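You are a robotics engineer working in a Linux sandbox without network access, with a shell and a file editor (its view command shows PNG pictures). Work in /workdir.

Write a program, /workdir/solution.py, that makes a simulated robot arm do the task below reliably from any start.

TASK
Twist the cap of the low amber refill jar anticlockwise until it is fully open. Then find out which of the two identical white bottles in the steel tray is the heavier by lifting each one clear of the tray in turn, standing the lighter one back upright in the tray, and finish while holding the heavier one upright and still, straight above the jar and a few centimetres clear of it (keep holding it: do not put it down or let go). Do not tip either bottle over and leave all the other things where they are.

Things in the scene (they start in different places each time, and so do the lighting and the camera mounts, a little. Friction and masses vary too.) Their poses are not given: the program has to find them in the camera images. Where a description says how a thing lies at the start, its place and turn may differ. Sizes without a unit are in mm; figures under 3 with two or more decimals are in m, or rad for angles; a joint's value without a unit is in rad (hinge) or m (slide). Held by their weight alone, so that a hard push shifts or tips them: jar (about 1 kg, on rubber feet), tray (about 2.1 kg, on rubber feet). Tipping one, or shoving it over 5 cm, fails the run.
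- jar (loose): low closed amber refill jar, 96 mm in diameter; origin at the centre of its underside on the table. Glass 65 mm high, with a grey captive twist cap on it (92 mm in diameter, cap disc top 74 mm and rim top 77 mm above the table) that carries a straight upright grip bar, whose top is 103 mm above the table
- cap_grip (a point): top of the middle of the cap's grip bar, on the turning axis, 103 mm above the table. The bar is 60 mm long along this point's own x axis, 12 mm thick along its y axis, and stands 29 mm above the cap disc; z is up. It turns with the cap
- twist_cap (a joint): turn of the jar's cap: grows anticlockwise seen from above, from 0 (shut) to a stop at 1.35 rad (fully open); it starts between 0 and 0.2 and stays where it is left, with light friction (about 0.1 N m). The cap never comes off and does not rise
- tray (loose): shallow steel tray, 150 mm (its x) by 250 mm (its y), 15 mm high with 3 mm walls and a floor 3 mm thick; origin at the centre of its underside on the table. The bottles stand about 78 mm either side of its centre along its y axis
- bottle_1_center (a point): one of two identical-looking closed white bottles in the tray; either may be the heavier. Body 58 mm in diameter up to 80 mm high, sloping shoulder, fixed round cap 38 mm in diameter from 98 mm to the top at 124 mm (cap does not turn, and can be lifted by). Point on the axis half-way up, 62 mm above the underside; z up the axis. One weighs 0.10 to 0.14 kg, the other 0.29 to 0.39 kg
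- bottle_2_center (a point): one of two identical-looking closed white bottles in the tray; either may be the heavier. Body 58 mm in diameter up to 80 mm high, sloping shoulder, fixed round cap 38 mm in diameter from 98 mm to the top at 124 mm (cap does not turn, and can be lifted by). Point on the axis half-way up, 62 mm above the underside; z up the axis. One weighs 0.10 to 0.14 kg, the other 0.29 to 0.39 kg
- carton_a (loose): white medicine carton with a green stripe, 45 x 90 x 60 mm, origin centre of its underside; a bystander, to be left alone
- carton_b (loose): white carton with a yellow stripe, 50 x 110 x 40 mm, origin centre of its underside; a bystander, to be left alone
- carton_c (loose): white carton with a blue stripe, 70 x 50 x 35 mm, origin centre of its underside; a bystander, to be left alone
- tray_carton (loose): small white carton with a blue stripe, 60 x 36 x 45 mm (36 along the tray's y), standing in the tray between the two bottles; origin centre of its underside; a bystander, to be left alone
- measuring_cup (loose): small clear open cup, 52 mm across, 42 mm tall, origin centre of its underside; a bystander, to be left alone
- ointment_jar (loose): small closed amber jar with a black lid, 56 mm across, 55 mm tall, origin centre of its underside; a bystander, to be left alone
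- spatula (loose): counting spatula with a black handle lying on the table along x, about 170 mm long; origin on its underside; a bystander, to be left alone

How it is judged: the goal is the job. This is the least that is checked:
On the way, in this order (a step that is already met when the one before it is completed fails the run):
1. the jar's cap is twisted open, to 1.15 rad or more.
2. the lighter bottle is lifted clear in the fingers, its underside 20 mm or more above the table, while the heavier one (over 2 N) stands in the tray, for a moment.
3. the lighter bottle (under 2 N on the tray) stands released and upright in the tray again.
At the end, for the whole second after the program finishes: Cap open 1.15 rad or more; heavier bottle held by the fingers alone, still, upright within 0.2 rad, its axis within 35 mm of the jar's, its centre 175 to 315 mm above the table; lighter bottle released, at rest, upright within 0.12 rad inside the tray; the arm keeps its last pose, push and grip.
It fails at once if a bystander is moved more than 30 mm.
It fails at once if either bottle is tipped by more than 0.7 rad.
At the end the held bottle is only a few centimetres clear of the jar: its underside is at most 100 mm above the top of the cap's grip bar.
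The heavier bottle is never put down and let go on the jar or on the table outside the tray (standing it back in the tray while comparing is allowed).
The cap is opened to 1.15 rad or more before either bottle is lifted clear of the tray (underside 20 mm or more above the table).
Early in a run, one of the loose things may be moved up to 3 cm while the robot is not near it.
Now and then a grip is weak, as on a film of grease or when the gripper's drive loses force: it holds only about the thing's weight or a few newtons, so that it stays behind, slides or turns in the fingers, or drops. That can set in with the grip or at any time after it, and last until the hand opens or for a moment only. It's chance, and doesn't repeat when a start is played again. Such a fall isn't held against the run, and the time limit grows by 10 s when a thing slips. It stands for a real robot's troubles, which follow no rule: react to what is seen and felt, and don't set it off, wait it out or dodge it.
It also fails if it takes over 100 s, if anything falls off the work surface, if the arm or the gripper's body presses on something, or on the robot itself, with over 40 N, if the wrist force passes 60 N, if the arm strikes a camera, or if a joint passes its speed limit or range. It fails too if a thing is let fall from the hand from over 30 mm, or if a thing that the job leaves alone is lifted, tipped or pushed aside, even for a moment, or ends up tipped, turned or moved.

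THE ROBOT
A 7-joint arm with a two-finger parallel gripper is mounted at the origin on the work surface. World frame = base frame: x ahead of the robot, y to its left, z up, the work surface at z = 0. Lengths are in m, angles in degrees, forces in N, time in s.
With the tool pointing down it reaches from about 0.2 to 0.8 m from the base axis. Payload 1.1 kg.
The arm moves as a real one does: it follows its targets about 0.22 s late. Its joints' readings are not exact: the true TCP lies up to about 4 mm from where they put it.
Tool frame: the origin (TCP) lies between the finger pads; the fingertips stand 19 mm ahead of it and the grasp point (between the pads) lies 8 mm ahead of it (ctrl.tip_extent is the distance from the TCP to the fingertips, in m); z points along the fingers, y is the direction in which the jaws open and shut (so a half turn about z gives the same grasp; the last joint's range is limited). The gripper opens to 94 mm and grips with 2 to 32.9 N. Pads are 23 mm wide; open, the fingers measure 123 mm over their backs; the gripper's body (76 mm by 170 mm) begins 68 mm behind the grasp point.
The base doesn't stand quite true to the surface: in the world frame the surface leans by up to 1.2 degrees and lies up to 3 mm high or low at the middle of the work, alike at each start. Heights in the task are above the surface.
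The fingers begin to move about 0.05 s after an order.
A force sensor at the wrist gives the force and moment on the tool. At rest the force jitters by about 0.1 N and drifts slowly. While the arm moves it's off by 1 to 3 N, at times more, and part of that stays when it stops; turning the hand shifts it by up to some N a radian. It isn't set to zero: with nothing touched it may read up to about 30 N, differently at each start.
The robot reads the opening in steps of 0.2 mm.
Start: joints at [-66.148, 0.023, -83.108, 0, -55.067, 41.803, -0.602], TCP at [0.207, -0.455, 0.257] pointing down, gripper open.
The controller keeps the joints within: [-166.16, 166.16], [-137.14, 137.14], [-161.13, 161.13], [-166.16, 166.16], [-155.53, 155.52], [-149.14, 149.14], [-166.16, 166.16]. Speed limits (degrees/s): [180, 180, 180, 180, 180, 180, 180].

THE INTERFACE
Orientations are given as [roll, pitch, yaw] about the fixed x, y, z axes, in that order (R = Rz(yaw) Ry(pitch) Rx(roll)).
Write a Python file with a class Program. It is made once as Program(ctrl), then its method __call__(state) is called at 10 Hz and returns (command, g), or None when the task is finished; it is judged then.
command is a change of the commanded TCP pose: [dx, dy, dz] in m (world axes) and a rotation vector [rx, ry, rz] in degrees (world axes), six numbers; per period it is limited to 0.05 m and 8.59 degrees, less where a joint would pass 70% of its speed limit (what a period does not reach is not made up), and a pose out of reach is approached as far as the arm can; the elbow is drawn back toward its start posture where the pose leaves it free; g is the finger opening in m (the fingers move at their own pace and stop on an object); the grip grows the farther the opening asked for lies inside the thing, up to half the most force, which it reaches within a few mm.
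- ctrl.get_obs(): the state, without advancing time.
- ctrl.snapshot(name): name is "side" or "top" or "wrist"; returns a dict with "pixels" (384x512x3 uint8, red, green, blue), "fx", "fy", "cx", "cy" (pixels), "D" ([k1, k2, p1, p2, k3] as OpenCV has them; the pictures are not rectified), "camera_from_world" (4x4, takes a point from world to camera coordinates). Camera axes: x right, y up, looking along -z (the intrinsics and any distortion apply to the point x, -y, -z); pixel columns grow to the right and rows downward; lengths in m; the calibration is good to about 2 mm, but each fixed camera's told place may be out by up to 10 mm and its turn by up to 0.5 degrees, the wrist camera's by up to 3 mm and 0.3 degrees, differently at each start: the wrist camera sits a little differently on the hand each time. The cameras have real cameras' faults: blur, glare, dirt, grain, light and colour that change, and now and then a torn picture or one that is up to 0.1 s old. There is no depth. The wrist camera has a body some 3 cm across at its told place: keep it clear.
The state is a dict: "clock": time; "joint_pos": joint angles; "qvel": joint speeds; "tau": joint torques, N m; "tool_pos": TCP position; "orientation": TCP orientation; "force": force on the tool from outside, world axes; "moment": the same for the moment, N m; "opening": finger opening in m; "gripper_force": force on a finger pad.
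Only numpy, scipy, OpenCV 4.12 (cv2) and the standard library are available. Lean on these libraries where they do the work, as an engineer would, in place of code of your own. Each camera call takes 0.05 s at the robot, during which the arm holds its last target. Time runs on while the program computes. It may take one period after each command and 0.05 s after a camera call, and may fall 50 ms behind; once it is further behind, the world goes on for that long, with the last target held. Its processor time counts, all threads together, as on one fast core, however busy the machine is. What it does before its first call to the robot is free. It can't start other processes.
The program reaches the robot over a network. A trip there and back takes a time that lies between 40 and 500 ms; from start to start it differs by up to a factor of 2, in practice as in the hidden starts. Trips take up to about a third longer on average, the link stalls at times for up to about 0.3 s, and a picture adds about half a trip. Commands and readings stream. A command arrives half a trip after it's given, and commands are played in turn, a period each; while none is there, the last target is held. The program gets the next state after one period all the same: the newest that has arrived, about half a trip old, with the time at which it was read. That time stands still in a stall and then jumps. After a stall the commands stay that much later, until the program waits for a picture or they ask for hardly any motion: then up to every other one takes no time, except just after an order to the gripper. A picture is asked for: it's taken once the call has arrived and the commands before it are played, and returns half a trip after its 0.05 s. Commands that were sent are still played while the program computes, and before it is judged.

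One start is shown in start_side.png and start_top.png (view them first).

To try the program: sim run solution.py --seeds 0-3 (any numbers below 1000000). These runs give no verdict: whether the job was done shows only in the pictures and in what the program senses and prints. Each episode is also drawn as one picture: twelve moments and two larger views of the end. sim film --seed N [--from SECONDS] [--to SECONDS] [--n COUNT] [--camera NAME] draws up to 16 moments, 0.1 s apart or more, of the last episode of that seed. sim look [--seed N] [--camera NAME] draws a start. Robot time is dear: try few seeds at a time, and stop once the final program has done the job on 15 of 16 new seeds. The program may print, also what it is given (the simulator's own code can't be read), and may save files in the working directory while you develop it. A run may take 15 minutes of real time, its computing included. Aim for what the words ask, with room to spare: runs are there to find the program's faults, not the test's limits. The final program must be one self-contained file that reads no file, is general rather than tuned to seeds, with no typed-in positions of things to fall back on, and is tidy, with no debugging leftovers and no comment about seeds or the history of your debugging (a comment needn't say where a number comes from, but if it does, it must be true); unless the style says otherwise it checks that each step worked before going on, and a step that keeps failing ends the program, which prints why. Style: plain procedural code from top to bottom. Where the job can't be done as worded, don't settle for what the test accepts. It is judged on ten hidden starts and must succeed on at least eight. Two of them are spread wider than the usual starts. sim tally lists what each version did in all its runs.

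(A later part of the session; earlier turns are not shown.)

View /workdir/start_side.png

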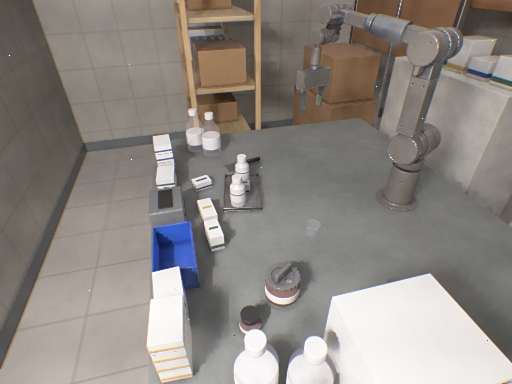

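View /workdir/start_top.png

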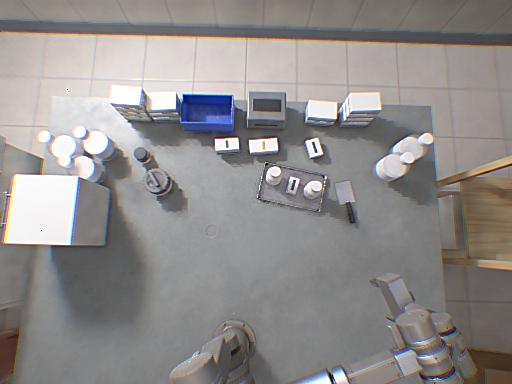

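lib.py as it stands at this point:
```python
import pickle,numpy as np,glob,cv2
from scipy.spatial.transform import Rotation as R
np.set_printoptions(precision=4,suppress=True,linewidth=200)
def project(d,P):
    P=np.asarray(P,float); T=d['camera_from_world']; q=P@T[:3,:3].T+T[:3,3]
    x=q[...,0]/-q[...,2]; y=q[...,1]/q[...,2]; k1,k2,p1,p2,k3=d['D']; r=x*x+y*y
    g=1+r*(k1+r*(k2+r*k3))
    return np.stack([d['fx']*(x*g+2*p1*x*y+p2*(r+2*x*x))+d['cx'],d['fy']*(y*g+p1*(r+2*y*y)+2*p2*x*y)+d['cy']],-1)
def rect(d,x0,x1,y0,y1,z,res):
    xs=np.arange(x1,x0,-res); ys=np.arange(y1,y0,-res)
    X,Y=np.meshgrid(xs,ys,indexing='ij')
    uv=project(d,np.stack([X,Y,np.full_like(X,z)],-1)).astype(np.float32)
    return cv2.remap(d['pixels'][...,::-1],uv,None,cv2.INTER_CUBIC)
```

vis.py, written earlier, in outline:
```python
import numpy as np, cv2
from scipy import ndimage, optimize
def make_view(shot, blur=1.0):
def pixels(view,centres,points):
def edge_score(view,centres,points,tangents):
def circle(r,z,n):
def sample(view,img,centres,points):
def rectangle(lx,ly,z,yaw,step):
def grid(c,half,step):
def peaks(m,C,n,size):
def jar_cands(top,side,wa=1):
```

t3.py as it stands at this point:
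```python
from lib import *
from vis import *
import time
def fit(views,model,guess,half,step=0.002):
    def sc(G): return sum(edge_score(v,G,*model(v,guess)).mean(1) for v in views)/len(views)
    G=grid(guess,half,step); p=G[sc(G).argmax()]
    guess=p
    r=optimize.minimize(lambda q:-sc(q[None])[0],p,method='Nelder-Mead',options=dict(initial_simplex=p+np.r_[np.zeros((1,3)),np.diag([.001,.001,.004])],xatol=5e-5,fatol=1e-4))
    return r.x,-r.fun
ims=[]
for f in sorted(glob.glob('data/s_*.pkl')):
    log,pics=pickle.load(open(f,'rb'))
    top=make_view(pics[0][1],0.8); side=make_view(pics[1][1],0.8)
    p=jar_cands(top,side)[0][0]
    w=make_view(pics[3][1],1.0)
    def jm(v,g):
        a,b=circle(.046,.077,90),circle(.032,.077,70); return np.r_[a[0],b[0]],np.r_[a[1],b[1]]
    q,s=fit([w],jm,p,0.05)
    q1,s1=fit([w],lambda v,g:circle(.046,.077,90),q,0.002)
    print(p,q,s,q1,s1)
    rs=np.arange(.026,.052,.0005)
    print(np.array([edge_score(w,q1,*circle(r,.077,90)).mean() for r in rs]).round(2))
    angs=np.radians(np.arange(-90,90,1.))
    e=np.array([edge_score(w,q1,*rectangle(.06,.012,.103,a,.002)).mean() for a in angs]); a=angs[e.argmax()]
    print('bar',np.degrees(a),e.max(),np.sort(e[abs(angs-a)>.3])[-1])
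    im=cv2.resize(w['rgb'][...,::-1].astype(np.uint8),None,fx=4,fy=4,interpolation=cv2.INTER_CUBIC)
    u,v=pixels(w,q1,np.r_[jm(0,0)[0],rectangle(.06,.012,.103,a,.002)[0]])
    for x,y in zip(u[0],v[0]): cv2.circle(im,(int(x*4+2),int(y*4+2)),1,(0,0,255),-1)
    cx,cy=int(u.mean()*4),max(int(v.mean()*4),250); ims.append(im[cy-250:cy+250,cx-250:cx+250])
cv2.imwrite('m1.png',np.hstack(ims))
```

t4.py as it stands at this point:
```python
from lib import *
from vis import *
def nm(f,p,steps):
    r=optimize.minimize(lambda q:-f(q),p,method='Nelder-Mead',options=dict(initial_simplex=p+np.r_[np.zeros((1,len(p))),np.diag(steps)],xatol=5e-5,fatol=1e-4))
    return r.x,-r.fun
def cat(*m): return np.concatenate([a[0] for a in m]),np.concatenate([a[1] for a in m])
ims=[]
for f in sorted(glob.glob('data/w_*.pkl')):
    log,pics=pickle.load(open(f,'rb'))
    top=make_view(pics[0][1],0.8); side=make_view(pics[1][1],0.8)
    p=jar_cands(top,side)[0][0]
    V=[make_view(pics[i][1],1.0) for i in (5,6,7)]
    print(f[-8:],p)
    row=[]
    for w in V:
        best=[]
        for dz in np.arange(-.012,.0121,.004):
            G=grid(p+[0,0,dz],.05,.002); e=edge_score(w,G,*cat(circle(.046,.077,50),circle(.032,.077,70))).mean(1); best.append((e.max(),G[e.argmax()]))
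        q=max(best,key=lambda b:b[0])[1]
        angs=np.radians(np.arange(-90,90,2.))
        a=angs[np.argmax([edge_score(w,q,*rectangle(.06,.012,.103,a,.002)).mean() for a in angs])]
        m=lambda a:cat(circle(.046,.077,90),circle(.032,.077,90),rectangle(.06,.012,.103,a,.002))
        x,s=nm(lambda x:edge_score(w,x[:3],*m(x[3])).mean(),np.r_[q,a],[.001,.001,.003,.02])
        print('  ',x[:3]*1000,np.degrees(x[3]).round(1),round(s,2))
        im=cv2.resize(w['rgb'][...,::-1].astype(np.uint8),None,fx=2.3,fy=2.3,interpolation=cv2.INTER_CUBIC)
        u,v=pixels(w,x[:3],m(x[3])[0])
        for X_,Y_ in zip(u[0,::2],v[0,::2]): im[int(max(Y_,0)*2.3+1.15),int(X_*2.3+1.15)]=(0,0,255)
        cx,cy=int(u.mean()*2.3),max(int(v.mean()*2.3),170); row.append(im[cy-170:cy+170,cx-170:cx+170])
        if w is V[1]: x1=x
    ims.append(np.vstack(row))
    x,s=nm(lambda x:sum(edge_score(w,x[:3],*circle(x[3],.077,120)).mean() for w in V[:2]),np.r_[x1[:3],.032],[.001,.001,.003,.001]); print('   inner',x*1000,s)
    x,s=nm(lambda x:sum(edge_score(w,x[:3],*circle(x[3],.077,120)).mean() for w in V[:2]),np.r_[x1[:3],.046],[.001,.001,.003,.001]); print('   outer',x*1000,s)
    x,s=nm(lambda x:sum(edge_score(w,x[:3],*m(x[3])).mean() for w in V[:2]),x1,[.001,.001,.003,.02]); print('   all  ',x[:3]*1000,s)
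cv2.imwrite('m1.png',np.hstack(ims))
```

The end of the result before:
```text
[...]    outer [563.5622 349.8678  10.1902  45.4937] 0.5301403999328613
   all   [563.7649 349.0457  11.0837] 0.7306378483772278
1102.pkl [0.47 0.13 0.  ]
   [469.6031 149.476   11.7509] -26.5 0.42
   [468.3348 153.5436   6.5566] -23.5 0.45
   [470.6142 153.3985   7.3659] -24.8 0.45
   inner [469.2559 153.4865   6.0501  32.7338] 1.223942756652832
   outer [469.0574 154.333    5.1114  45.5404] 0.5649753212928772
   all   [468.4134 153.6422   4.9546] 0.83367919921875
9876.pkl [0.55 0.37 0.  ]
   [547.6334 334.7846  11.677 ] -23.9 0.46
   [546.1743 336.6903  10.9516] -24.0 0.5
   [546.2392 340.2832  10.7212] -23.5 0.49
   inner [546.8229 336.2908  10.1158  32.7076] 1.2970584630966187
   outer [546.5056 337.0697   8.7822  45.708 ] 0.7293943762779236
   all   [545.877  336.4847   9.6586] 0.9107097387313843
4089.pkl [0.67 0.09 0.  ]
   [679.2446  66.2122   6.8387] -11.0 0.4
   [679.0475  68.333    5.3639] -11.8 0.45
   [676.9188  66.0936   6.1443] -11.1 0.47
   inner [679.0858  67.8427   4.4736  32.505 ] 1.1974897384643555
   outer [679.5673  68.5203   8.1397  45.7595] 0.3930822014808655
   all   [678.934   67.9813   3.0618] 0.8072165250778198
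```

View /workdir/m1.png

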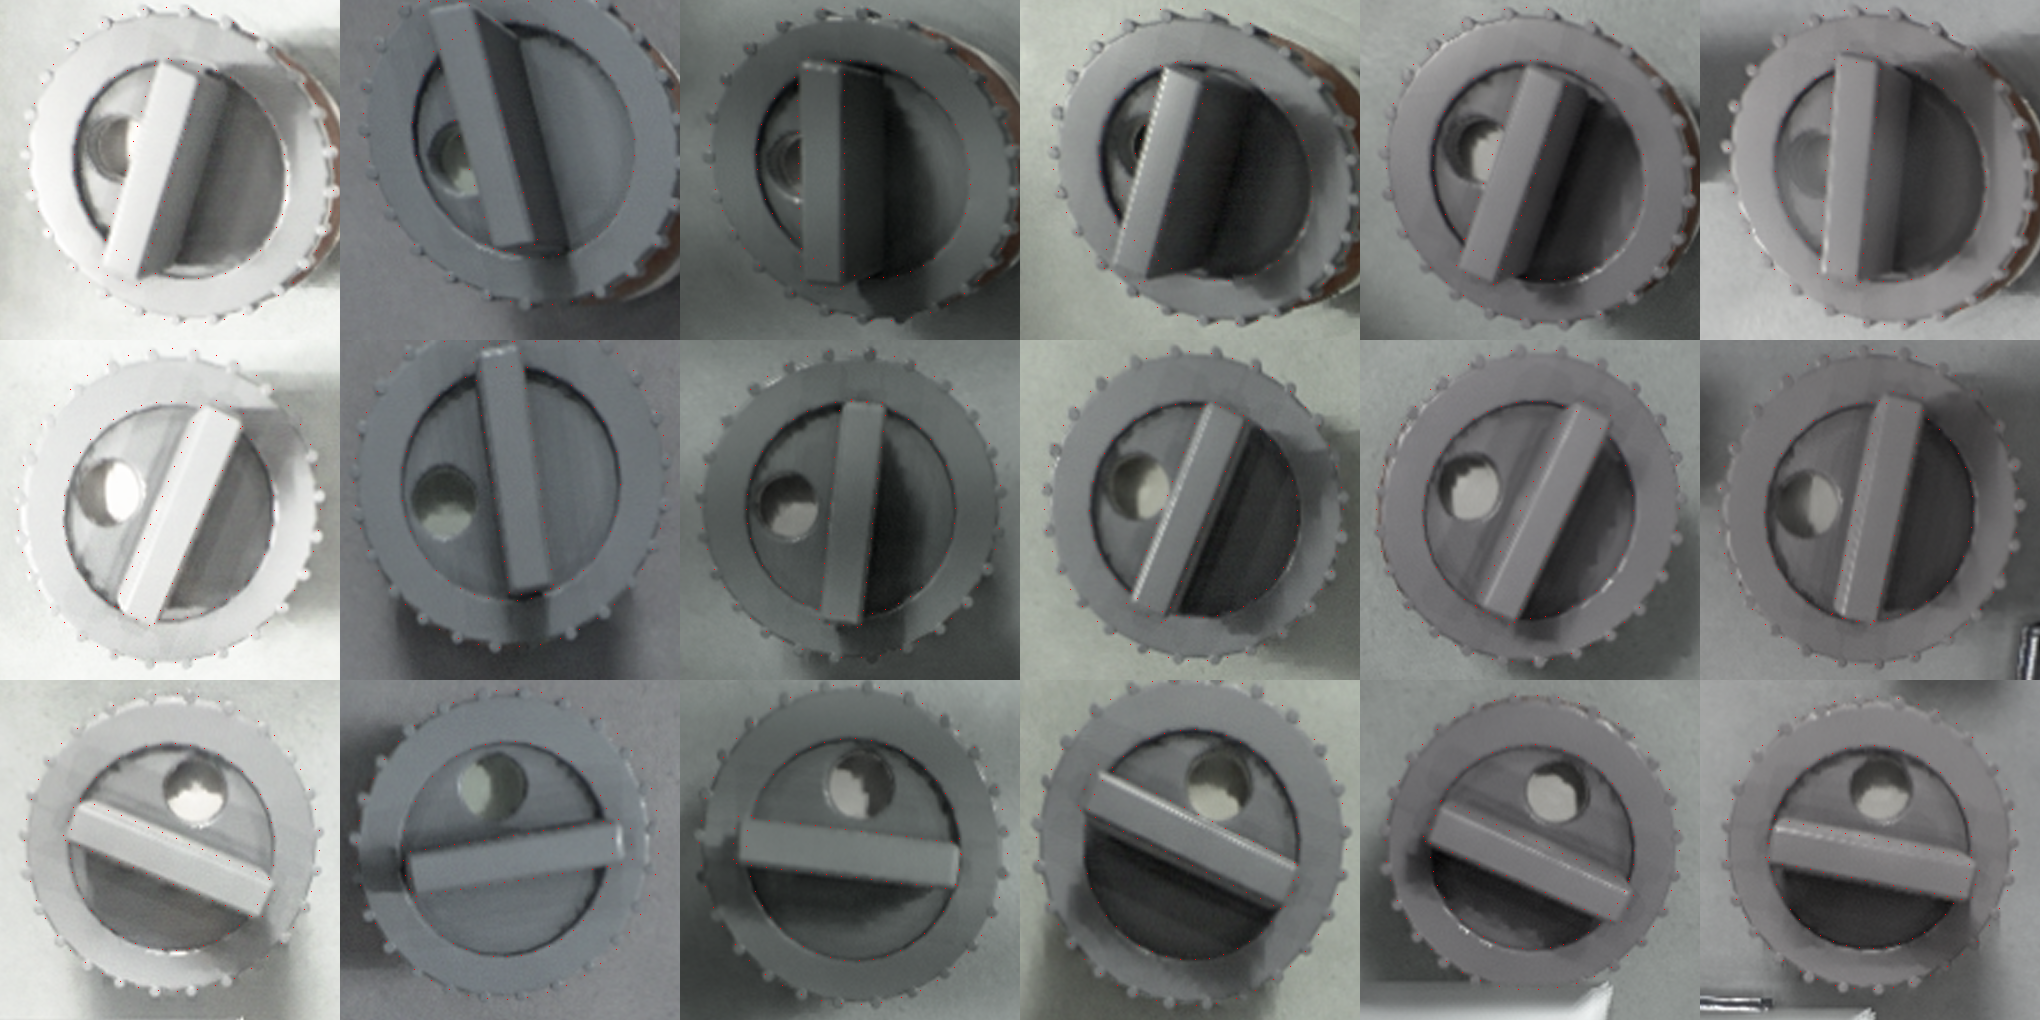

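```bash
cd /workdir; cat > t5.py <<'E'
from lib import *
from vis import *
def nm(f,p,steps):
    r=optimize.minimize(lambda q:-f(q),p,method='Nelder-Mead',options=dict(initial_simplex=p+np.r_[np.zeros((1,len(p))),np.diag(steps)],xatol=5e-5,fatol=1e-4))
    return r.x,-r.fun
def cat(*m): return np.concatenate([a[0] for a in m]),np.concatenate([a[1] for a in m])
def shoulder(w,p,r=.029,z=.080):
    pts,t=circle(r,z,60); e=w['eye']-p
    k=(.124-z)/(e[2]-z); at=pts[:,:2]+k*(e[:2]-pts[:,:2])
    ok=np.linalg.norm(at,axis=1)>.021
    k=(.098-z)/(e[2]-z); at=pts[:,:2]+k*(e[:2]-pts[:,:2])
    ok&=np.linalg.norm(at,axis=1)>.020
    return pts[ok],t[ok]
def model(w,p): return cat(circle(.019,.124,50),shoulder(w,p))
ims=[]
for f in sorted(glob.glob('data/w_*.pkl')):
    log,pics=pickle.load(open(f,'rb'))
    top=make_view(pics[0][1],0.8)
    _,_,ty,t=tray_cands(top)[0]; ax=np.array([-np.sin(ty),np.cos(ty),0])
    V=[make_view(pics[i][1],1.0) for i in (2,3,4)]
    print(f[-8:],t); row=[]
    # tray
    best=[]
    for dz in np.arange(-.012,.0121,.004):
      for dy in np.radians([-4,-2,0,2,4]):
        G=grid(t+[0,0,dz],.03,.002); e=edge_score(V[1],G,*rectangle(.147,.247,.015,ty+dy,.008)).mean(1); best.append((e.max(),G[e.argmax()],ty+dy))
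    _,q,a=max(best,key=lambda b:b[0])
    x,s=nm(lambda x:edge_score(V[1],x[:3],*rectangle(.147,.247,.015,x[3],.004)).mean(),np.r_[q,a],[.001,.001,.003,.02]); print('  tray',x[:3]*1000,s)
    x,s=nm(lambda x:sum(edge_score(w,x[:3],*rectangle(.147,.247,.015,x[3],.004)).mean() for w in V),x,[.001,.001,.003,.02]); print('  tray3',x[:3]*1000,s)
    for sgn,vs in ((-1,(V[1],V[0])),(1,(V[1],V[2]))):
      p=t+sgn*.078*ax
      for w in vs:
        best=[]
        for dz in np.arange(-.012,.0161,.004):
            G=grid(p+[0,0,dz],.05,.002); e=edge_score(w,G,*model(w,p)).mean(1); best.append((e.max(),G[e.argmax()]))
        q=max(best,key=lambda b:b[0])[1]; m=model(w,q)
        x,s=nm(lambda x:edge_score(w,x,*m).mean(),q,[.001,.001,.003])
        print('  ',x[:3]*1000,round(s,2))
        im=cv2.resize(w['rgb'][...,::-1].astype(np.uint8),None,fx=2.7,fy=2.7,interpolation=cv2.INTER_CUBIC)
        u,v=pixels(w,x[:3],m[0])
        for X_,Y_ in zip(u[0,::2],v[0,::2]): cv2.circle(im,(int(X_*2.7+1.35),int(max(Y_,0)*2.7+1.35)),1,(0,0,255))
        cx,cy=int(u.mean()*2.7),max(int(v.mean()*2.7),160); row.append(im[cy-160:cy+160,cx-160:cx+160])
      ms=[model(w,x) for w in vs]
      x,s=nm(lambda x:sum(edge_score(w,x,*m).mean() for w,m in zip(vs,ms)),x,[.001,.001,.003]); print('   both',x*1000,s)
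      y,s=nm(lambda x:sum(edge_score(w,x[:3],*circle(x[3],.124,60)).mean() for w in vs),np.r_[x,.019],[.001,.001,.003,.001]); print('   cap',y*1000,s)
      y,s=nm(lambda y:sum(edge_score(w,y[:3],*circle(y[3],.08,60)).mean() for w in vs),np.r_[x,.029],[.001,.001,.003,.001]); print('   sho',y*1000,s)
    ims.append(np.vstack(row))
cv2.imwrite('m1.png',np.hstack(ims))
E
python3 t5.py
```

View /workdir/m1.png

```text
8934.pkl [ 0.493 -0.154  0.   ]
  tray [ 485.6915 -168.1869   -0.7732] 0.6613652110099792
  tray3 [ 485.561  -165.9756   -1.4704] 1.916623592376709
   [ 505.2737 -228.9043    2.8618] 0.37
   [ 505.1738 -226.8159    6.525 ] 0.48
   both [ 504.9096 -226.8323    6.1429] 0.8480668067932129
   cap [ 505.3338 -228.1783    6.5112   18.3629] 0.821029782295227
   sho [ 504.7893 -226.591     5.1342   29.1851] 0.8545147776603699
   [464.962  -71.2187   4.0733] 0.45
   [464.8976 -72.076   10.8202] 0.6
   both [464.8763 -72.3017   7.2498] 1.0266004800796509
   cap [465.1515 -71.8852   6.3145  19.0909] 0.8714972734451294
   sho [464.8002 -72.4905   8.7474  29.0529] 1.0932961702346802
7616.pkl [ 0.476 -0.018  0.   ]
  tray [482.4488 -21.4988   4.9879] 0.6649854183197021
  tray3 [482.4432 -21.5363   4.872 ] 2.003113269805908
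   [ 466.8602 -101.6944    0.2672] 0.62
   [466.8853 -98.7081   0.7752] 0.59
   both [467.35   -99.2254   5.5495] 1.0828111171722412
   cap [467.3116 -99.1598   8.0628  17.7122] 1.358430027961731
   sho [467.5025 -98.0608  11.9821  28.3186] 1.103029727935791
   [495.0959  58.2686   0.5805] 0.64
   [495.1137  54.9437   7.3892] 0.52
   both [494.7202  55.4356   8.2807] 1.0718510150909424
   cap [495.1299  54.6669   9.7081  18.4612] 1.2896642684936523
   sho [493.8765  55.6476  13.3359  28.2157] 0.986711323261261
8170.pkl [ 0.632 -0.133  0.   ]
  tray [ 629.2933 -131.5742    1.0324] 0.5340163707733154
  tray3 [ 629.254  -130.6588    2.6189] 1.5605989694595337
   [ 665.9595 -211.7326   -0.8637] 0.54
   [ 665.5748 -208.9357   -0.3271] 0.55
   both [ 665.4725 -209.6762    4.7645] 0.970504879951477
   cap [ 664.7188 -209.3253    8.6475   17.6451] 1.1902565956115723
   sho [ 664.8753 -208.7441   10.9338   28.1873] 0.9727727174758911
   [604.4985 -57.572    1.9118] 0.59
   [604.2238 -60.6842   1.7759] 0.53
   both [605.0444 -59.7922   7.4338] 1.0380674600601196
   cap [605.1071 -60.8825  11.8718  17.6441] 1.2020643949508667
   sho [604.8092 -59.7501  10.5124  28.7678] 0.9547955989837646
1102.pkl [ 0.511 -0.306  0.   ]
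  tray [ 513.0979 -309.3451   -0.09  ] 0.6504827737808228
  tray3 [ 513.1985 -309.1555    0.7958] 1.9502263069152832
   [ 541.4568 -385.6631   -4.7523] 0.63
   [ 540.7057 -383.4785   -3.9307] 0.54
   both [ 540.8741 -383.983    -0.3466] 1.1130590438842773
   cap [ 540.5991 -384.1275    2.8056   17.8203] 1.27907133102417
   sho [ 540.3657 -382.8514    6.4336   28.162 ] 1.0435402393341064
   [ 486.0243 -235.2118   -2.0067] 0.61
   [ 486.4364 -238.1495   -1.1744] 0.58
   both [ 486.4285 -237.1626    3.1438] 1.0615851879119873
   cap [ 486.9622 -237.9475    7.5336   17.7154] 1.338426113128662
   sho [ 486.4709 -237.5686    7.2536   28.5374] 1.022498369216919
9876.pkl [ 0.583 -0.252  0.   ]
  tray [ 581.484  -250.1024    3.2282] 0.6578983068466187
  tray3 [ 581.4682 -250.1629    3.2868] 1.9567077159881592
   [ 622.1913 -324.1658   -1.1749] 0.68
   [ 621.9956 -321.7139   -3.1929] 0.57
   both [ 621.7454 -322.6008    3.2714] 1.125840187072754
   cap [ 621.3802 -322.2516    3.4023   18.1954] 1.2685186862945557
   sho [ 621.1718 -321.6915   10.4481   28.1807] 1.1527962684631348
   [ 561.1822 -170.102     2.1725] 0.6
   [ 561.0876 -172.6619    0.9398] 0.58
   both [ 561.3398 -171.7305    5.7851] 1.091641902923584
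   cap [ 561.92   -172.431     8.4755   18.0846] 1.2635493278503418
   sho [ 561.1907 -172.3813    8.3812   28.5901] 0.9889345765113831
4089.pkl [ 0.559 -0.146  0.   ]
  tray [ 559.6434 -139.0726  -17.5006] 0.5825400352478027
  tray3 [ 559.5508 -138.3862  -16.6572] 1.6417677402496338
   [ 572.8952 -205.9702   -0.2901] 0.65
   [ 573.5978 -204.353     4.7237] 0.63
   both [ 572.7808 -204.6529    5.1125] 1.2348778247833252
   cap [ 572.5405 -204.2235    7.4502   18.6838] 1.266629934310913
   sho [ 572.9663 -205.2661    7.2928   28.4833] 1.2068281173706055
   [572.0832 -47.647    2.5248] 0.56
   [572.2372 -48.1129   5.7558] 0.57
   both [572.1993 -48.1206   3.6756] 1.1270688772201538
   cap [572.6609 -47.5263   2.6753  18.6081] 1.2647589445114136
   sho [571.9406 -48.9222   5.699   28.8677] 1.0079984664916992
```

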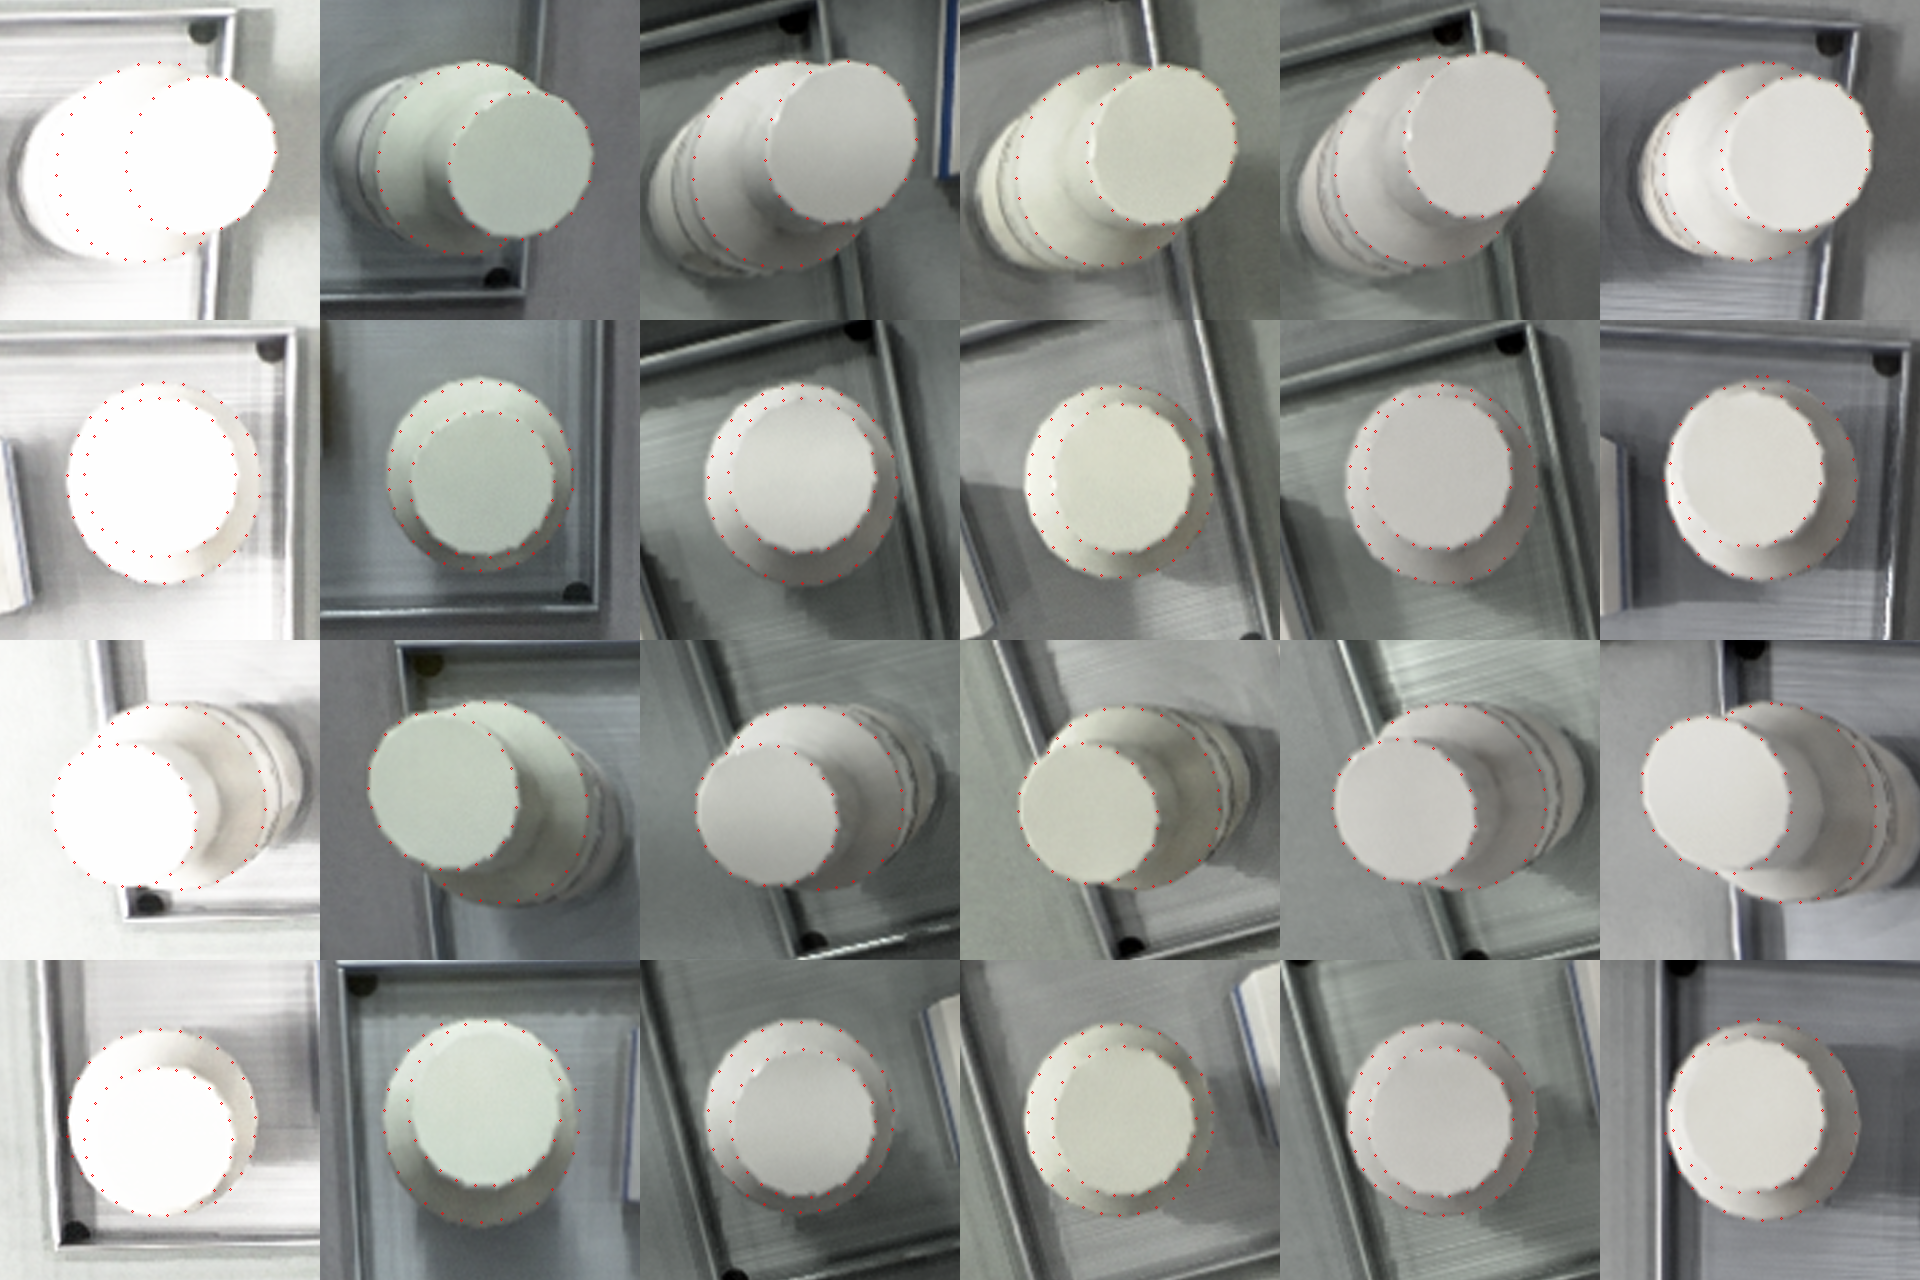

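```bash
cd /workdir; cat > solution.py <<'E'
"""Open the jar's cap, weigh the two bottles, and hold the heavier one above the jar."""
from types import SimpleNamespace

import cv2
import numpy as np
from scipy import ndimage, optimize
from scipy.spatial.transform import Rotation

UP = np.array([0.0, 0.0, 1.0])
RIM_Z, RIM_OUTER, RIM_INNER = 0.077, 0.0457, 0.0326
BAR_Z, BAR_LENGTH, BAR_WIDTH = 0.103, 0.060, 0.012
CAP_Z, CAP_FOOT_Z, CAP_RADIUS = 0.124, 0.098, 0.0185
BODY_Z, BODY_RADIUS = 0.080, 0.029
OPEN = 0.094
FACING = 180.0


class Failure(Exception):
    pass


def make_view(shot, blur):
    K = np.array([[shot["fx"], 0, shot["cx"]], [0, shot["fy"], shot["cy"]], [0, 0, 1.0]])
    T = np.asarray(shot["camera_from_world"], float)
    rgb = cv2.undistort(shot["pixels"], K, np.asarray(shot["D"], float)).astype(np.float32)
    grey = cv2.GaussianBlur(rgb.mean(axis=2), (0, 0), blur)
    gx = cv2.Sobel(grey, cv2.CV_32F, 1, 0, scale=1 / 8)
    gy = cv2.Sobel(grey, cv2.CV_32F, 0, 1, scale=1 / 8)
    size = np.hypot(gx, gy) + 1e-6
    weight = 1 / (size * (size + 3 * np.median(size) + 1))
    edges = np.dstack([weight * (gx * gx - gy * gy), weight * 2 * gx * gy]).astype(np.float32)
    return SimpleNamespace(rgb=rgb, grey=grey, edges=edges, eye=np.linalg.inv(T)[:3, 3],
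                           P=K @ np.diag([1.0, -1, -1]) @ T[:3])


def project(view, places, points):
    a = (np.atleast_2d(places) @ view.P[:, :3].T + view.P[:, 3]).astype(np.float32)
    b = (points @ view.P[:, :3].T).astype(np.float32)
    depth = a[:, 2:] + b[:, 2]
    return (a[:, :1] + b[:, 0]) / depth, (a[:, 1:2] + b[:, 1]) / depth


def sample(view, image, places, outline):
    return cv2.remap(image, *project(view, places, outline[:, :3]), cv2.INTER_LINEAR)


def edge_score(view, places, outline):
    u, v = project(view, places, outline[:, :3])
    t = (outline[:, 3:] @ view.P[:, :3].T).astype(np.float32)
    du, dv = t[:, 0] - u * t[:, 2], t[:, 1] - v * t[:, 2]
    e = cv2.remap(view.edges, u, v, cv2.INTER_LINEAR)
    return ((e[..., 0] * (dv * dv - du * du) - e[..., 1] * 2 * du * dv) / (du * du + dv * dv)).mean(axis=1)


def circle(radius, z, n):
    a = np.arange(n) * 2 * np.pi / n
    c, s = np.cos(a), np.sin(a)
    return np.c_[radius * c, radius * s, np.full(n, z), -s, c, np.zeros(n)]


def rectangle(length, width, z, yaw, step):
    rows = [(x, side * width / 2, z, 1, 0, 0) for side in (-1, 1) for x in np.arange((step - length) / 2, length / 2, step)]
    rows += [(side * length / 2, y, z, 0, 1, 0) for side in (-1, 1) for y in np.arange((step - width) / 2, width / 2, step)]
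    return Rotation.from_euler("z", yaw, degrees=True).apply(np.reshape(rows, (-1, 3))).reshape(-1, 6)


def grid(centre, reach, step, heights=(0.0,)):
    a = np.arange(-reach, reach + step / 2, step)
    return centre + np.stack(np.meshgrid(a, a, heights, indexing="ij"), axis=-1).reshape(-1, 3)


def climb(score, start, steps):
    simplex = start + np.vstack([np.zeros(len(start)), np.diag(steps)])
    best = optimize.minimize(lambda x: -score(x), start, method="Nelder-Mead",
                             options={"initial_simplex": simplex, "xatol": 1e-4, "fatol": 1e-3})
    return best.x, -best.fun


TABLE = np.stack(np.meshgrid(np.arange(0.25, 0.78, 0.005), np.arange(-0.52, 0.48, 0.005), [0.0], indexing="ij"), axis=-1)[:, :, 0]
PLACES = TABLE.reshape(-1, 3)
HEIGHTS = np.arange(-0.012, 0.0161, 0.004)


def best_places(score, count):
    score = score.reshape(TABLE.shape[:2])
    peaks = np.flatnonzero(score == ndimage.maximum_filter(score, 15))
    return peaks[np.argsort(-score.flat[peaks])][:count]


def jar_guesses(top, side):
    rim = np.r_[circle(RIM_OUTER, RIM_Z, 36), circle(RIM_INNER, RIM_Z, 28)]
    inside = sample(top, top.grey, PLACES, circle(0.02, RIM_Z, 12)).mean(axis=1)
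    around = np.median(sample(top, top.grey, PLACES, circle(0.075, 0, 16)), axis=1)
    white = np.clip(inside / (around + 1) - 1, 0, 1)
    red = (side.rgb[..., 0] - side.rgb[..., 1]) / (side.rgb.sum(axis=2) + 30)
    band = circle(0.048, 0.055, 24)
    band = band[band[:, :2] @ (side.eye - PLACES.mean(axis=0))[:2] > 0]
    amber = np.clip(sample(side, red - np.median(red), PLACES, band) / 0.06, 0, 1).mean(axis=1)
    from_side = ndimage.maximum_filter((amber + edge_score(side, PLACES, rim)).reshape(TABLE.shape[:2]), 7)
    return PLACES[best_places(edge_score(top, PLACES, rim) - white + from_side.ravel(), 3)]


def find_tray(top):
    blue = cv2.GaussianBlur((top.rgb[..., 2] - top.rgb[..., 0]) / (top.rgb.sum(axis=2) + 30), (0, 0), 1)
    stripe = (sample(top, blue, PLACES, circle(0.003, 0.048, 4)).mean(axis=1)
              - np.quantile(sample(top, blue, PLACES, circle(0.03, 0.048, 12)), 0.75, axis=1))
    rims = {yaw: rectangle(0.148, 0.248, 0.012, yaw, 0.012) for yaw in range(-88, 90, 4)}
    found = []
    for i in best_places(stripe, 5):
        places = grid(PLACES[i], 0.044, 0.004)
        for yaw, rim in rims.items():
            score = edge_score(top, places, rim)
            found.append((score.max() + stripe[i], places[score.argmax()], yaw))
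    return max(found, key=lambda f: f[0])


def fit_cap(view, guess, reach):
    rim = np.r_[circle(RIM_OUTER, RIM_Z, 30), circle(RIM_INNER, RIM_Z, 50)]
    places = grid(guess, reach, 0.002, HEIGHTS)
    rim_place = places[edge_score(view, places, rim).argmax()]
    rim = np.r_[circle(RIM_OUTER, RIM_Z, 60), circle(RIM_INNER, RIM_Z, 120)]
    place, rim_score = climb(lambda p: edge_score(view, p, rim)[0], rim_place, [0.001, 0.001, 0.003])
    near = grid(place, 0.001, 0.0005)
    yaws = np.arange(-120.0, 60.0, 1.0)
    bar = np.array([edge_score(view, near, rectangle(BAR_LENGTH, BAR_WIDTH, BAR_Z, yaw, 0.002)).max() for yaw in yaws])
    print("cap", place.round(4), yaws[bar.argmax()], round(rim_score, 2), round(bar.max(), 2))
    return (place, yaws[bar.argmax()]) if min(rim_score, bar.max()) > 0.22 else None


def bottle_outline(view, place):
    body = circle(BODY_RADIUS, BODY_Z, 60)
    to_eye = view.eye - place - body[:, :3]
    for z in (CAP_FOOT_Z, CAP_Z):
        crossing = body[:, :2] + to_eye[:, :2] * (z - BODY_Z) / to_eye[:, 2:]
        seen = np.linalg.norm(crossing, axis=1) > CAP_RADIUS + 0.002
        body, to_eye = body[seen], to_eye[seen]
    return np.r_[circle(CAP_RADIUS, CAP_Z, 50), body]


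def fit_bottle(views, guess, reach):
    places = grid(guess, reach, 0.002, HEIGHTS)
    start = places[edge_score(views[-1], places, bottle_outline(views[-1], guess)).argmax()]
    outlines = [bottle_outline(view, start) for view in views]
    place, score = climb(lambda p: np.mean([edge_score(v, p, o) for v, o in zip(views, outlines)]), start, [0.001, 0.001, 0.003])
    print("bottle", place.round(4), round(score, 2))
    return place if score > 0.25 else None


def pointing_down(yaw):
    return Rotation.from_euler("xyz", [180, 0, yaw], degrees=True)


def hold(robot, periods):
    states = []
    for _ in range(periods):
        yield np.zeros(6), robot.grip
        states.append(robot.state)
    return states


def step(robot, pos, yaw):
    command = np.r_[pos - robot.pos, 0, 0, yaw - robot.yaw]
    robot.pos, robot.yaw = pos, yaw
    yield command, robot.grip


def move(robot, pos, yaw=None, speed=0.25):
    start, start_yaw = robot.pos, robot.yaw
    turn = 0.0 if yaw is None else yaw - start_yaw
    length = np.linalg.norm(pos - start)
    periods = int(np.ceil(10 * max(length / speed, np.sqrt(length / 0.15), abs(turn) / 52, 0.3)))
    for u in np.arange(1, periods + 1) / periods:
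        share = u * u * (3 - 2 * u)
        yield from step(robot, start + share * (pos - start), start_yaw + share * turn)


def settle(robot):
    for _ in range(30):
        before = robot.state
        yield from hold(robot, 1)
        now = robot.state
        yaw_error = (now["orientation"][2] - robot.yaw + 180) % 360 - 180
        if (now["clock"] > before["clock"] and np.linalg.norm(now["tool_pos"] - before["tool_pos"]) < 0.001
                and np.linalg.norm(now["tool_pos"] - robot.pos) < 0.003 and abs(yaw_error) < 1):
            return
    raise Failure("the arm did not reach its target")


def look(robot, eye, yaw):
    yield from move(robot, eye - pointing_down(yaw).apply(robot.camera), yaw)
    yield from settle(robot)
    return make_view(robot.ctrl.snapshot("wrist"), 1.0)


def fingers(robot, opening):
    robot.grip = opening
    start = robot.state["opening"]
    for _ in range(25):
        before = robot.state
        yield from hold(robot, 1)
        now = robot.state
        if (now["clock"] > before["clock"] and abs(now["opening"] - before["opening"]) < 0.0005
                and abs(now["opening"] - start) > 0.002):
            break
    return robot.state["opening"]


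def mean(states, key):
    return np.mean([s[key] for s in states], axis=0)


def job(robot):
    ctrl = robot.ctrl
    top, side = make_view(ctrl.snapshot("top"), 0.8), make_view(ctrl.snapshot("side"), 0.8)
    tool = Rotation.from_euler("xyz", robot.state["orientation"], degrees=True)
    robot.camera = tool.inv().apply(make_view(ctrl.snapshot("wrist"), 1).eye - robot.pos)
    jar = jar_guesses(top, side)[0]
    _, tray, tray_yaw = find_tray(top)
    a, bar = fit_cap((yield from look(robot, jar + 0.33 * UP, 270)), jar, 0.05)
    b, bar = fit_cap((yield from look(robot, a + 0.31 * UP, 180)), a * [1, 1, 0], 0.012)
    A, B = pointing_down(270).as_matrix()[:2, :2], pointing_down(180).as_matrix()[:2, :2]
    err = np.r_[np.linalg.solve(A - B, (a - b)[:2]), 0]
    jar = (a - pointing_down(270).apply(err) + b - pointing_down(180).apply(err)) / 2
    print("err", err, jar)
    robot.grip = 0.045
    yield from move(robot, jar + (BAR_Z + 0.015 + 0.019) * UP, 180 + bar)
    yield from move(robot, jar + (0.083 + 0.019) * UP)
    yield from settle(robot)
    tare = mean((yield from hold(robot, 2)), "moment")[2]
    print("bar", (yield from fingers(robot, 0.0)))
    yield from move(robot, robot.pos, robot.yaw + 60)
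    for _ in range(50):
        yield from step(robot, robot.pos, robot.yaw + 0.6)
        if tare - robot.state["moment"][2] > 0.22:
            break
    print("turned", robot.yaw - 180 - bar, robot.state["clock"])
    yield from hold(robot, 6)
    yield from fingers(robot, 0.045)
    yield from move(robot, robot.pos + 0.04 * UP)
    robot.grip = OPEN
    c, bar2 = fit_cap((yield from look(robot, jar + 0.31 * UP, robot.yaw)), jar * [1, 1, 0], 0.012)
    print("after", c - pointing_down(robot.yaw).apply(err) - jar, (bar2 - bar) % 180)
    both = yield from look(robot, tray + 0.36 * UP, 180)
    along = Rotation.from_euler("z", tray_yaw, degrees=True).apply([0, 0.078, 0])
    for sign in (1, -1):
        p = fit_bottle([both], tray + sign * along, 0.05)
        view = yield from look(robot, p + 0.33 * UP, 180)
        p = fit_bottle([both, view], p * [1, 1, 0], 0.006) - pointing_down(180).apply(err)
        yield from move(robot, p + (CAP_Z + 0.015 + 0.019) * UP)
        yield from move(robot, p + (0.102 + 0.019) * UP)
        yield from settle(robot)
        tare = mean((yield from hold(robot, 4)), "force")[2]
        print("cap", (yield from fingers(robot, 0.02)))
        ctrl.snapshot("wrist")
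        yield from move(robot, robot.pos + 0.04 * UP, speed=0.05)
        yield from settle(robot)
        print("weight", tare - mean((yield from hold(robot, 6)), "force")[2])
        ctrl.snapshot("wrist")
        if sign == 1:
            yield from move(robot, robot.pos - 0.04 * UP, speed=0.04)
            yield from settle(robot)
            yield from fingers(robot, OPEN)
            yield from move(robot, robot.pos + 0.04 * UP)
    yield from move(robot, robot.pos + 0.115 * UP)
    yield from move(robot, jar + (0.143 + 0.121) * UP, speed=0.15)
    yield from settle(robot)
    ctrl.snapshot("wrist")
    ctrl.snapshot("side")


class Program:
    def __init__(self, ctrl):
        self.robot = SimpleNamespace(ctrl=ctrl, state=None, grip=OPEN)
        self.steps = job(self.robot)

    def __call__(self, state):
        if self.robot.state is None:
            self.robot.pos, self.robot.yaw = np.array(state["tool_pos"]), state["orientation"][2]
        self.robot.state = state
        try:
            return next(self.steps, None)
        except Failure as failure:
            print("Stopped:", failure)
            return None
E
cat > devtail.py <<'E'

import pickle as _pk, time as _t, traceback as _tb
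_P=Program
class _C:
    def __init__(s,c): s.c=c; s.pics=[]; s.tip_extent=c.tip_extent
    def get_obs(s): return s.c.get_obs()
    def snapshot(s,n):
        d=s.c.snapshot(n); s.pics.append((n,d,s.c.get_obs())); return d
class Program:
    def __init__(s,ctrl): s.c=_C(ctrl); s.p=_P(s.c); s.log=[]; s.name='data/r_%d.pkl'%(_t.time()*1e6); print(s.name)
    def __call__(s,st):
        try: r=s.p(st)
        except Exception: print(_tb.format_exc()); r=None
        s.log.append((st,r,s.p.robot.pos,s.p.robot.yaw))
        if r is None or len(s.log)%100==0: _pk.dump((s.log,s.c.pics),open(s.name,'wb'))
        return r
E
cat solution.py devtail.py > dev.py; sim run dev.py --seeds 0-1
```

```text
seed 0: ran (44.03 s, 0.68 s of it while the program computed)
  peaks (forces smoothed over 0.04 s; joint_speed as a share of its limit): {'wrist_N': 5.3, 'joint_speed': 0.46}
  printed:
    data/r_1799218944695402.pkl
    cap [0.4515 0.1979 0.0094] -23.0 0.59 0.75
    cap [0.4511 0.1975 0.0081] -21.0 0.61 0.71
    err [ 3.80871373e-05 -3.72818988e-04  0.00000000e+00] [0.45110004 0.19791814 0.00872639]
    bar 0.012060000000000001
    turned 89.99999999999972 15.775
    cap [0.4511 0.1987 0.0089] -111.0 0.59 0.65
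    after [-0.00032756  0.00092112  0.00021412] 90.0
    bottle [ 0.4655 -0.072   0.0071] 0.56
    bottle [ 0.4657 -0.0728  0.0094] 0.53
    cap 0.037587
    weight 1.6014027581752037
    bottle [ 0.5049 -0.2271  0.0076] 0.48
    bottle [ 0.505  -0.2273  0.0066] 0.5
    cap 0.037587
    weight 3.0907841303150914
seed 1: ran (41.48 s, 0.63 s of it while the program computed)
  peaks (forces smoothed over 0.04 s; joint_speed as a share of its limit): {'wrist_N': 8.45, 'joint_speed': 0.44}
  printed:
    data/r_1799218944695364.pkl
    cap [0.5134 0.2148 0.0067] 9.0 0.47 0.58
    cap [0.5159 0.2172 0.0079] 9.0 0.47 0.52
    err [-4.92577229e-05  2.44175106e-03  0.00000000e+00] [0.51585081 0.21472943 0.00730647]
    bar 0.012060000000000001
    turned 81.60000000000048 14.5
    cap [ 0.5117  0.2138 -0.0021] -90.0 0.41 0.54
    after [-0.00172527 -0.0009294  -0.00939819] 81.0
    bottle [0.495  0.0579 0.0024] 0.65
    bottle [0.4938 0.0554 0.0082] 0.56
    cap 0.037587
    weight 3.9792648465173523
    bottle [ 0.467  -0.1008  0.0034] 0.66
    bottle [ 0.4672 -0.0991  0.0071] 0.58
    cap 0.037587
    weight 1.289601980006152
seed 0 drawn, picture: /workdir/pics/film_29_0.png
seed 1 drawn, picture: /workdir/pics/film_29_1.png
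2 run
```

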